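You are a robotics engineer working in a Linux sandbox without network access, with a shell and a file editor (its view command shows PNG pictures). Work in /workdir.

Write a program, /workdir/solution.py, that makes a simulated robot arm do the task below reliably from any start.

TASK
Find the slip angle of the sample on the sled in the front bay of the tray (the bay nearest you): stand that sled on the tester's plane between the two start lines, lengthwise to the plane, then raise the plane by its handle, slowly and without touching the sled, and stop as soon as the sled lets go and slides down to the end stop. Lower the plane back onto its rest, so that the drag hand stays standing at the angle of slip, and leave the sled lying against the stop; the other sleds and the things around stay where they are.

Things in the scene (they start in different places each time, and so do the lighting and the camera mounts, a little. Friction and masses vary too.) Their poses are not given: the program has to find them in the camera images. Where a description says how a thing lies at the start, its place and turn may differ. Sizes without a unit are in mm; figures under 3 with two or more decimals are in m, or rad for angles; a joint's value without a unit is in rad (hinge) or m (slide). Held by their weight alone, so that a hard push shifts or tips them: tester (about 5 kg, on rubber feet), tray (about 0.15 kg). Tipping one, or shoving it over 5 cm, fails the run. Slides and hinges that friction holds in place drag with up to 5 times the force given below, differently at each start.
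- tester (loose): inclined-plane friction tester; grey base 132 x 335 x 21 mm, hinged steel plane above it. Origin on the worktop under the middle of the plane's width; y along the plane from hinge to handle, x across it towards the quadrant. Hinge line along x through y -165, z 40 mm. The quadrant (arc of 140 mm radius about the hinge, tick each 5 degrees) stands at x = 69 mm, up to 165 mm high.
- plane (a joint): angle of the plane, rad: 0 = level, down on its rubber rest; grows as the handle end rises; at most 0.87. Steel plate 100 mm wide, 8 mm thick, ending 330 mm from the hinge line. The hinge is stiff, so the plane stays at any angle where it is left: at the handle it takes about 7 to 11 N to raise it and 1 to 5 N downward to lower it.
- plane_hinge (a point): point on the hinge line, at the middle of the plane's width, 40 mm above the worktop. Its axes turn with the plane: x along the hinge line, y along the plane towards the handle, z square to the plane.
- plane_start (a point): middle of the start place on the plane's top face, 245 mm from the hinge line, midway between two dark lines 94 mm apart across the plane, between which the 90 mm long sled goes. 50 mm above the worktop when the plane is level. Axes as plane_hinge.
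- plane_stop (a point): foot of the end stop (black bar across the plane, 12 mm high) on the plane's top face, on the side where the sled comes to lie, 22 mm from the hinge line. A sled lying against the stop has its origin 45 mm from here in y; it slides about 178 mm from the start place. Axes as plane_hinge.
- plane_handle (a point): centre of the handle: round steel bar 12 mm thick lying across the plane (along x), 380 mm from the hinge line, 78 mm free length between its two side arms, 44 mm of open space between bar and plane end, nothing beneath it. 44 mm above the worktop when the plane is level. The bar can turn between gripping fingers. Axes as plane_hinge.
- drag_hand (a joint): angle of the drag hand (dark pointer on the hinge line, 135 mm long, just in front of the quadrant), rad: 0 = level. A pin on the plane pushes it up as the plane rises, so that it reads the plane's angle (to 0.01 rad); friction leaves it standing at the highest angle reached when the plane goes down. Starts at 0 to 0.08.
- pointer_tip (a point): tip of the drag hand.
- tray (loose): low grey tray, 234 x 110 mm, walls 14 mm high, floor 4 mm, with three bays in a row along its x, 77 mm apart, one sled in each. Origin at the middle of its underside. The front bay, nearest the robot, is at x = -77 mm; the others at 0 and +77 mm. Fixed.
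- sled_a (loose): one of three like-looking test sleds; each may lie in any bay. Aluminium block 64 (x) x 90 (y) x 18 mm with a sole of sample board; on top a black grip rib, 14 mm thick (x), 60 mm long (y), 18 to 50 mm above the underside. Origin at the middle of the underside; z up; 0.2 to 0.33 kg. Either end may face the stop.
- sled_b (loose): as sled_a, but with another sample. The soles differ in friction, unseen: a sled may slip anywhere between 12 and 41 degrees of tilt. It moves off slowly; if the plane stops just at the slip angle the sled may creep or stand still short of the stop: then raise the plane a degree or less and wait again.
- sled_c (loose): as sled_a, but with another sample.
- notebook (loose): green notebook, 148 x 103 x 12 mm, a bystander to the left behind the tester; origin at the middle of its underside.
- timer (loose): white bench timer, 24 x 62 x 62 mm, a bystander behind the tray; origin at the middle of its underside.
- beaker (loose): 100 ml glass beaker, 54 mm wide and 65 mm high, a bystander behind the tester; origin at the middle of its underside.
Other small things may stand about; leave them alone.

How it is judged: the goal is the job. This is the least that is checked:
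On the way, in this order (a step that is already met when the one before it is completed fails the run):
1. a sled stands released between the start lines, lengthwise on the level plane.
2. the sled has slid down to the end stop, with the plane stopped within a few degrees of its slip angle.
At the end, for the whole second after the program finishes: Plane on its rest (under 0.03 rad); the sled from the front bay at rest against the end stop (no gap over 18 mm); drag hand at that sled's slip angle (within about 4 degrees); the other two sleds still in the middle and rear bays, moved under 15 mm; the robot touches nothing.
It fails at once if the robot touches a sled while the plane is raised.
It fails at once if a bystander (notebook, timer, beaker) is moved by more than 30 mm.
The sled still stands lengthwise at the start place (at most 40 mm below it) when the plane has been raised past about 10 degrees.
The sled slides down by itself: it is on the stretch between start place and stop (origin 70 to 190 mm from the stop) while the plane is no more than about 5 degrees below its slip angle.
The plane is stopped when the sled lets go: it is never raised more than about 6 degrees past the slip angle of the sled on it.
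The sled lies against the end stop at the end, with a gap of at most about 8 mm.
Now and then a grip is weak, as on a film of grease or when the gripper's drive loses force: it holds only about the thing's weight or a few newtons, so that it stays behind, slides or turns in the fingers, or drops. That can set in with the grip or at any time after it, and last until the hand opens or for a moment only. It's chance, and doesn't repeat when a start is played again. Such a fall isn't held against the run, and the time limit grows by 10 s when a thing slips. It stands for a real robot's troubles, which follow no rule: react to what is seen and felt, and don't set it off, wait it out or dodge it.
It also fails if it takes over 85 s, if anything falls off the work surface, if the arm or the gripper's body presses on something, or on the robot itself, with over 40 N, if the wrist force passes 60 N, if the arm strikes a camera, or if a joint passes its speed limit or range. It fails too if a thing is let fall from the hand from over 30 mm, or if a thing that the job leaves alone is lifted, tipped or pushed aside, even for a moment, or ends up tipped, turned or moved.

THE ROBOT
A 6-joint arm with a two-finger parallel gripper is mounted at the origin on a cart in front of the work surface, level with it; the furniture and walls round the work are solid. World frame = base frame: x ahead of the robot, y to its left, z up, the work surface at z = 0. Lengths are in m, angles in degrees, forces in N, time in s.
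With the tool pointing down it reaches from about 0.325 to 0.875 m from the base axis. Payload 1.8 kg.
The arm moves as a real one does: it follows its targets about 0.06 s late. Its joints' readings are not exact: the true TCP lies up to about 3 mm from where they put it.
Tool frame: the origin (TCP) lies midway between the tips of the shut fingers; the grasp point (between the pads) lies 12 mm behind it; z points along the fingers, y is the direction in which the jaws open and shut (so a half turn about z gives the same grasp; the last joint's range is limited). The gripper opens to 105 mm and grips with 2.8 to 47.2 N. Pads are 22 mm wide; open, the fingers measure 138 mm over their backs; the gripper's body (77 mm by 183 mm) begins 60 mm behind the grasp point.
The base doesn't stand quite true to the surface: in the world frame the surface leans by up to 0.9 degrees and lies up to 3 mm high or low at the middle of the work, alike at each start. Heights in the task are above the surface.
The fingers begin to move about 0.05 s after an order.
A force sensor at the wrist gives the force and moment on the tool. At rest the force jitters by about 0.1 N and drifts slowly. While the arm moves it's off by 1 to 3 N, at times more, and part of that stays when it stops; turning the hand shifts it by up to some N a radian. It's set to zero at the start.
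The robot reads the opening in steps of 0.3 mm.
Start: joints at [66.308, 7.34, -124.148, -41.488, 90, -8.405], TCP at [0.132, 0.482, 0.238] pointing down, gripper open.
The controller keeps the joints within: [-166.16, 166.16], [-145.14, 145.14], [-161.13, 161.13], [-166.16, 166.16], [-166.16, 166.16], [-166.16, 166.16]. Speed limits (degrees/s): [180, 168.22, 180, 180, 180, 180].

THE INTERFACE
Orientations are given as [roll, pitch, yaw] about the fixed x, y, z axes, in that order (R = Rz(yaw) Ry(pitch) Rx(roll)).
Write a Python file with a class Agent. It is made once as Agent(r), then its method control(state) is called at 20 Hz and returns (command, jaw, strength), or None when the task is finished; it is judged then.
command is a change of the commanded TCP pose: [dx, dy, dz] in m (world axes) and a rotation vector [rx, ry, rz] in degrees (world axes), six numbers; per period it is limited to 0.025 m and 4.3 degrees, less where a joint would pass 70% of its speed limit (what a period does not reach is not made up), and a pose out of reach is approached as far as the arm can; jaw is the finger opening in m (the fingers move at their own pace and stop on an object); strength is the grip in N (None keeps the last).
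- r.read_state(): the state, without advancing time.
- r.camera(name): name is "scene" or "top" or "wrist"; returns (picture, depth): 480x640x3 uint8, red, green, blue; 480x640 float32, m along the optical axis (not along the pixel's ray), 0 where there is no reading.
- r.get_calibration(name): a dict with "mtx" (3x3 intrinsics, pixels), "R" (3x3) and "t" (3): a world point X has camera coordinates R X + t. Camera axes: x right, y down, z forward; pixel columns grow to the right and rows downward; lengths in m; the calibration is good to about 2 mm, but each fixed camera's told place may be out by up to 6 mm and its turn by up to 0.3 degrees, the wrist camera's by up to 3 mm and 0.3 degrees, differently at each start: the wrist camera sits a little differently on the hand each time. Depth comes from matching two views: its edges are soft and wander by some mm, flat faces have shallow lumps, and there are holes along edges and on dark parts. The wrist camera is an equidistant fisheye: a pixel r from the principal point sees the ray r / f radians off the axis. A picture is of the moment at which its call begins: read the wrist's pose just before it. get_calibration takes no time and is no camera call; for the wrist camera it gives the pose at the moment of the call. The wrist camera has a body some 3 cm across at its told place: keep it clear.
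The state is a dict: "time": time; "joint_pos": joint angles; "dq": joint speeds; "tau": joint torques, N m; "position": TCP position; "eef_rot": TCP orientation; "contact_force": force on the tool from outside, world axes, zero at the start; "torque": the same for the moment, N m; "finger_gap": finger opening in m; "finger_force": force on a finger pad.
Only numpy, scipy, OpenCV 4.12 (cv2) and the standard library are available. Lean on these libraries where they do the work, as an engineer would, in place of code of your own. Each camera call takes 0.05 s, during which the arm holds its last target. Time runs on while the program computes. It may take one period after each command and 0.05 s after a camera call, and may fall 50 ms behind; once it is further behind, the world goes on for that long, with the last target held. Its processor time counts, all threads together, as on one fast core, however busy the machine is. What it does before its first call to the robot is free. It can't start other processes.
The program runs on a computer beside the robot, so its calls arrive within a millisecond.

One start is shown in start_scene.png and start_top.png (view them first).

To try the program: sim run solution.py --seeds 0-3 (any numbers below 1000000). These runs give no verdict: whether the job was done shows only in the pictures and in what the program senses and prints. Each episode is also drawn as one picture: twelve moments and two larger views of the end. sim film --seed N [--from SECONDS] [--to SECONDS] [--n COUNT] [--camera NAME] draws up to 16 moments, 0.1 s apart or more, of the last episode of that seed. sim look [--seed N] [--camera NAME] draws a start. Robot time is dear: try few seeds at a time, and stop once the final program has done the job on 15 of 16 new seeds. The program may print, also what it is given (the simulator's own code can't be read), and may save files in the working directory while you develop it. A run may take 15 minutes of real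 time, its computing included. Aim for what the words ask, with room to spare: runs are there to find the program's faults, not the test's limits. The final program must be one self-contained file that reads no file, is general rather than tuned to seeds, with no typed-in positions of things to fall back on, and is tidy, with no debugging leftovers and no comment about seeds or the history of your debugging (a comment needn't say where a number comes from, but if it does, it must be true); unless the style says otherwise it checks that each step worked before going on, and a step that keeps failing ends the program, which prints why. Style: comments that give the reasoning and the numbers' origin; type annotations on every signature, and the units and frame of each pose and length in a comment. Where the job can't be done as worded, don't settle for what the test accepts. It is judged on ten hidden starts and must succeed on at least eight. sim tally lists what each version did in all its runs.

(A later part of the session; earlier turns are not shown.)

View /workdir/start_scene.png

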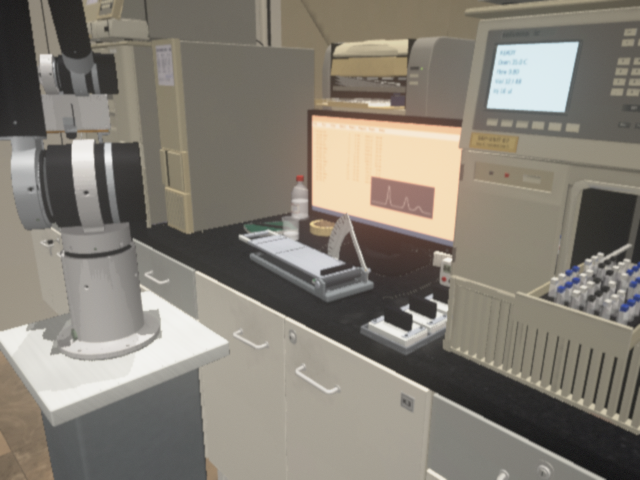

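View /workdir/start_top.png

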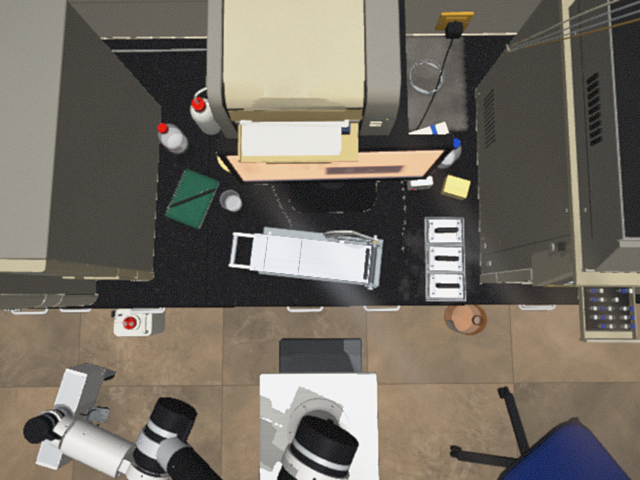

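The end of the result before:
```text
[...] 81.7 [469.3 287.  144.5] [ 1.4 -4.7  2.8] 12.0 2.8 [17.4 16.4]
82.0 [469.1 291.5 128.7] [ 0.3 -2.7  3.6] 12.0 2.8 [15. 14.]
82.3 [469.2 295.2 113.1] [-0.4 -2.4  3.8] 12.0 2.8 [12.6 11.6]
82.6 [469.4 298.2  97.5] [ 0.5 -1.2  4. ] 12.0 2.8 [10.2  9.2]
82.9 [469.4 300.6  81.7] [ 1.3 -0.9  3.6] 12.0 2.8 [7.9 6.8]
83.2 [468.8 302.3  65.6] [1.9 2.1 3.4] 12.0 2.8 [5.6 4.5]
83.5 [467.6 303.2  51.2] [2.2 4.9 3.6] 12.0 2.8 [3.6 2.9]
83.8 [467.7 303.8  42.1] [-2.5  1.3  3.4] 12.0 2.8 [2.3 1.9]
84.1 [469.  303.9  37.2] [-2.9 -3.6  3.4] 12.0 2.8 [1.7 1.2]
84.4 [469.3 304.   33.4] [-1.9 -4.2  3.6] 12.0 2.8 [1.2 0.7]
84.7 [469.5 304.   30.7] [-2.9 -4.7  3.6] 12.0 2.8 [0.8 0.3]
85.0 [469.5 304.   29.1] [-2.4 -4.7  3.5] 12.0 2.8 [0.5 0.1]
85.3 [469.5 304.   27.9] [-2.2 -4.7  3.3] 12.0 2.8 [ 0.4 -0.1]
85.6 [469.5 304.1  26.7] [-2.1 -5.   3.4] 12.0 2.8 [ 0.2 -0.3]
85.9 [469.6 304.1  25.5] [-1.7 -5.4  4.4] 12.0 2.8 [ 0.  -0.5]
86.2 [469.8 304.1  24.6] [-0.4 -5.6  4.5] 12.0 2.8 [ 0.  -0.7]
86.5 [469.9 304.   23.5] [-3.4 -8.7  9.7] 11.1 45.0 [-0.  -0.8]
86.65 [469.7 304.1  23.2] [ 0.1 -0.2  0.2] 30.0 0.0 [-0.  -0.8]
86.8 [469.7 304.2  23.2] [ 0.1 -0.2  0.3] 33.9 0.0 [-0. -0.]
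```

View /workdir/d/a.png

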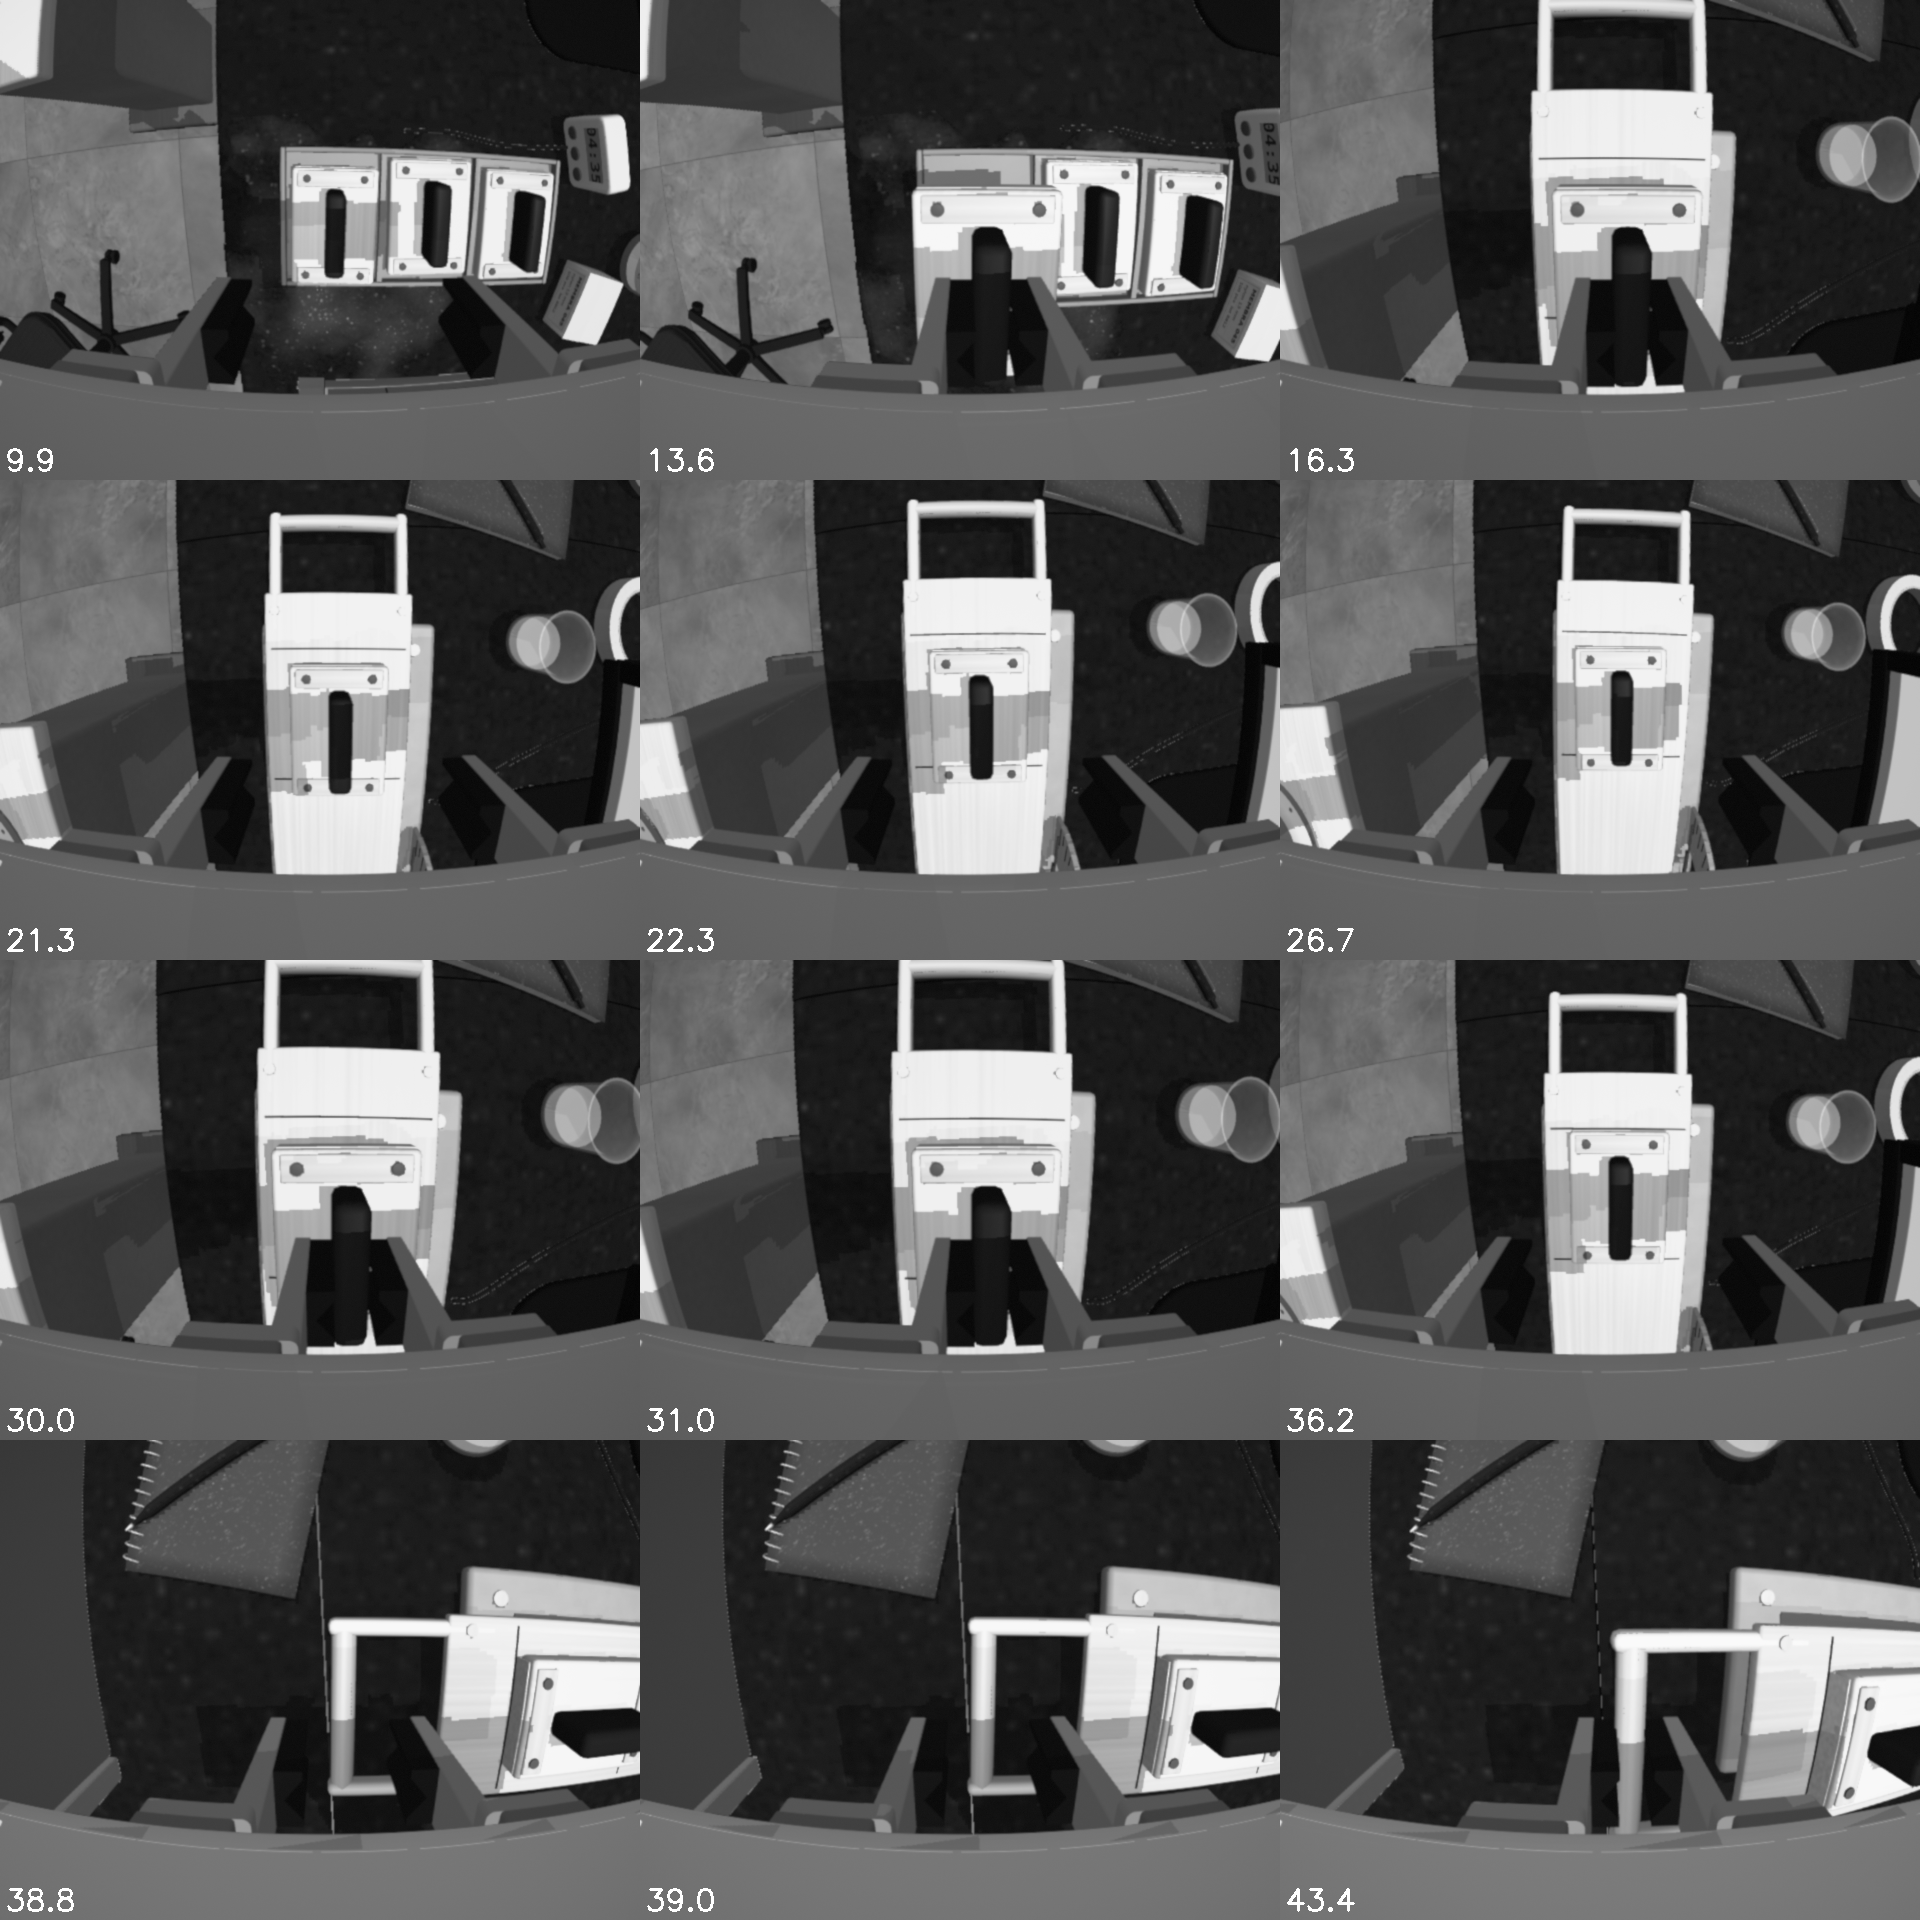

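```bash
cd /workdir; rm -f d/s_*.pkl; cat > cap3.py <<'E'
import pickle
exec(open('/workdir/solution.py').read())
class Agent:
    def __init__(s,r):
        cal=r.get_calibration('top');im,dep=r.camera('top');v=View(cal,im,dep,np.zeros(3),None)
        h,t=survey(v);b=h@(0,HANDLE_Y,HANDLE_Z,1);f=t@(-.077,0,0,1)
        P=v.cloud().reshape(-1,3);W=inside(P,(.42,.6),(.38,.5),(.1,.45));W2=inside(P,(.42,.6),(-.5,-.38),(.1,.45))
        print('handle',b[:2].round(3),'yaw',round(heading(h)/DEG),'front',f[:2].round(3),round(heading(t)/DEG),'walls',np.median(W[:,1]).round(3),np.median(W2[:,1]).round(3))
        pickle.dump((cal,im,dep),open(f'/workdir/d/s_{int(b[0]*1000)}_{int(b[1]*1000)}.pkl','wb'))
    def control(s,st): return None
E
sim run cap3.py --seeds 8-39 | grep -E "^seed|handle" | paste - - | sed 's/: ran ([^)]*)//'
```

```text
seed 8	    handle [0.42  0.397] yaw 9 front [ 0.417 -0.248] -3 walls 0.458 -0.451
seed 9	    handle [0.399 0.362] yaw 6 front [ 0.426 -0.268] 9 walls 0.462 -0.448
seed 10	    handle [0.46  0.198] yaw -6 front [ 0.397 -0.304] 3 walls 0.462 -0.448
seed 11	    handle [0.487 0.257] yaw -9 front [ 0.401 -0.34 ] -6 walls 0.459 -0.45
seed 12	    handle [0.496 0.322] yaw -6 front [ 0.417 -0.288] -6 walls 0.463 -0.446
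seed 13	    handle [0.52  0.346] yaw -6 front [ 0.406 -0.264] -9 walls 0.463 -0.45
seed 14	    handle [0.428 0.189] yaw 9 front [ 0.405 -0.308] 3 walls 0.465 -0.442
seed 15	    handle [0.495 0.261] yaw -9 front [ 0.381 -0.328] -3 walls 0.462 -0.446
seed 16	    handle [0.473 0.363] yaw -3 front [ 0.417 -0.284] 6 walls 0.458 -0.454
seed 17	    handle [0.489 0.331] yaw -3 front [ 0.381 -0.36 ] 3 walls 0.461 -0.446
seed 18	    handle [0.511 0.301] yaw -9 front [ 0.429 -0.272] 3 walls 0.464 -0.445
seed 19	    handle [0.523 0.289] yaw -9 front [ 0.405 -0.308] 0 walls 0.464 -0.44
seed 20	    handle [0.47  0.343] yaw 3 front [ 0.418 -0.304] 9 walls 0.455 -0.456
seed 21	    handle [0.471 0.213] yaw -9 front [ 0.405 -0.292] -6 walls 0.464 -0.444
seed 22	    handle [0.443 0.314] yaw 6 front [ 0.389 -0.356] 6 walls 0.459 -0.453
seed 23	    handle [0.483 0.233] yaw -9 front [ 0.409 -0.332] -3 walls 0.456 -0.454
seed 24	    handle [0.477 0.311] yaw 0 front [ 0.397 -0.288] -6 walls 0.468 -0.444
seed 25	    handle [0.453 0.168] yaw 0 front [ 0.389 -0.348] 6 walls 0.459 -0.453
seed 26	    handle [0.419 0.278] yaw 6 front [ 0.417 -0.276] -3 walls 0.461 -0.443
seed 27	    handle [0.473 0.236] yaw -3 front [ 0.417 -0.312] -6 walls 0.458 -0.45
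seed 28	    handle [0.511 0.341] yaw -9 front [ 0.417 -0.296] 6 walls 0.469 -0.445
seed 29	    handle [0.464 0.294] yaw -6 front [ 0.409 -0.296] -3 walls 0.463 -0.449
seed 30	    handle [0.466 0.239] yaw 3 front [ 0.433 -0.252] -3 walls 0.457 -0.453
seed 31	    handle [0.445 0.211] yaw 0 front [ 0.417 -0.292] -6 walls 0.463 -0.449
seed 32	    handle [0.441 0.2  ] yaw 0 front [ 0.405 -0.328] 3 walls 0.471 -0.441
seed 33	    handle [0.469 0.335] yaw -3 front [ 0.381 -0.344] 3 walls 0.463 -0.452
seed 34	    handle [0.402 0.403] yaw 3 front [ 0.393 -0.34 ] 6 walls 0.455 -0.455
seed 35	    handle [0.409 0.191] yaw 12 front [ 0.405 -0.324] 3 walls 0.458 -0.447
seed 36	    handle [0.473 0.235] yaw -3 front [ 0.421 -0.284] 6 walls 0.457 -0.454
seed 37	    handle [0.431 0.35 ] yaw 6 front [ 0.393 -0.24 ] -3 walls 0.459 -0.446
seed 38	    handle [0.454 0.239] yaw 3 front [ 0.417 -0.34 ] 3 walls 0.463 -0.445
seed 39	    handle [0.465 0.363] yaw -3 front [ 0.405 -0.368] -3 walls 0.456 -0.449
```

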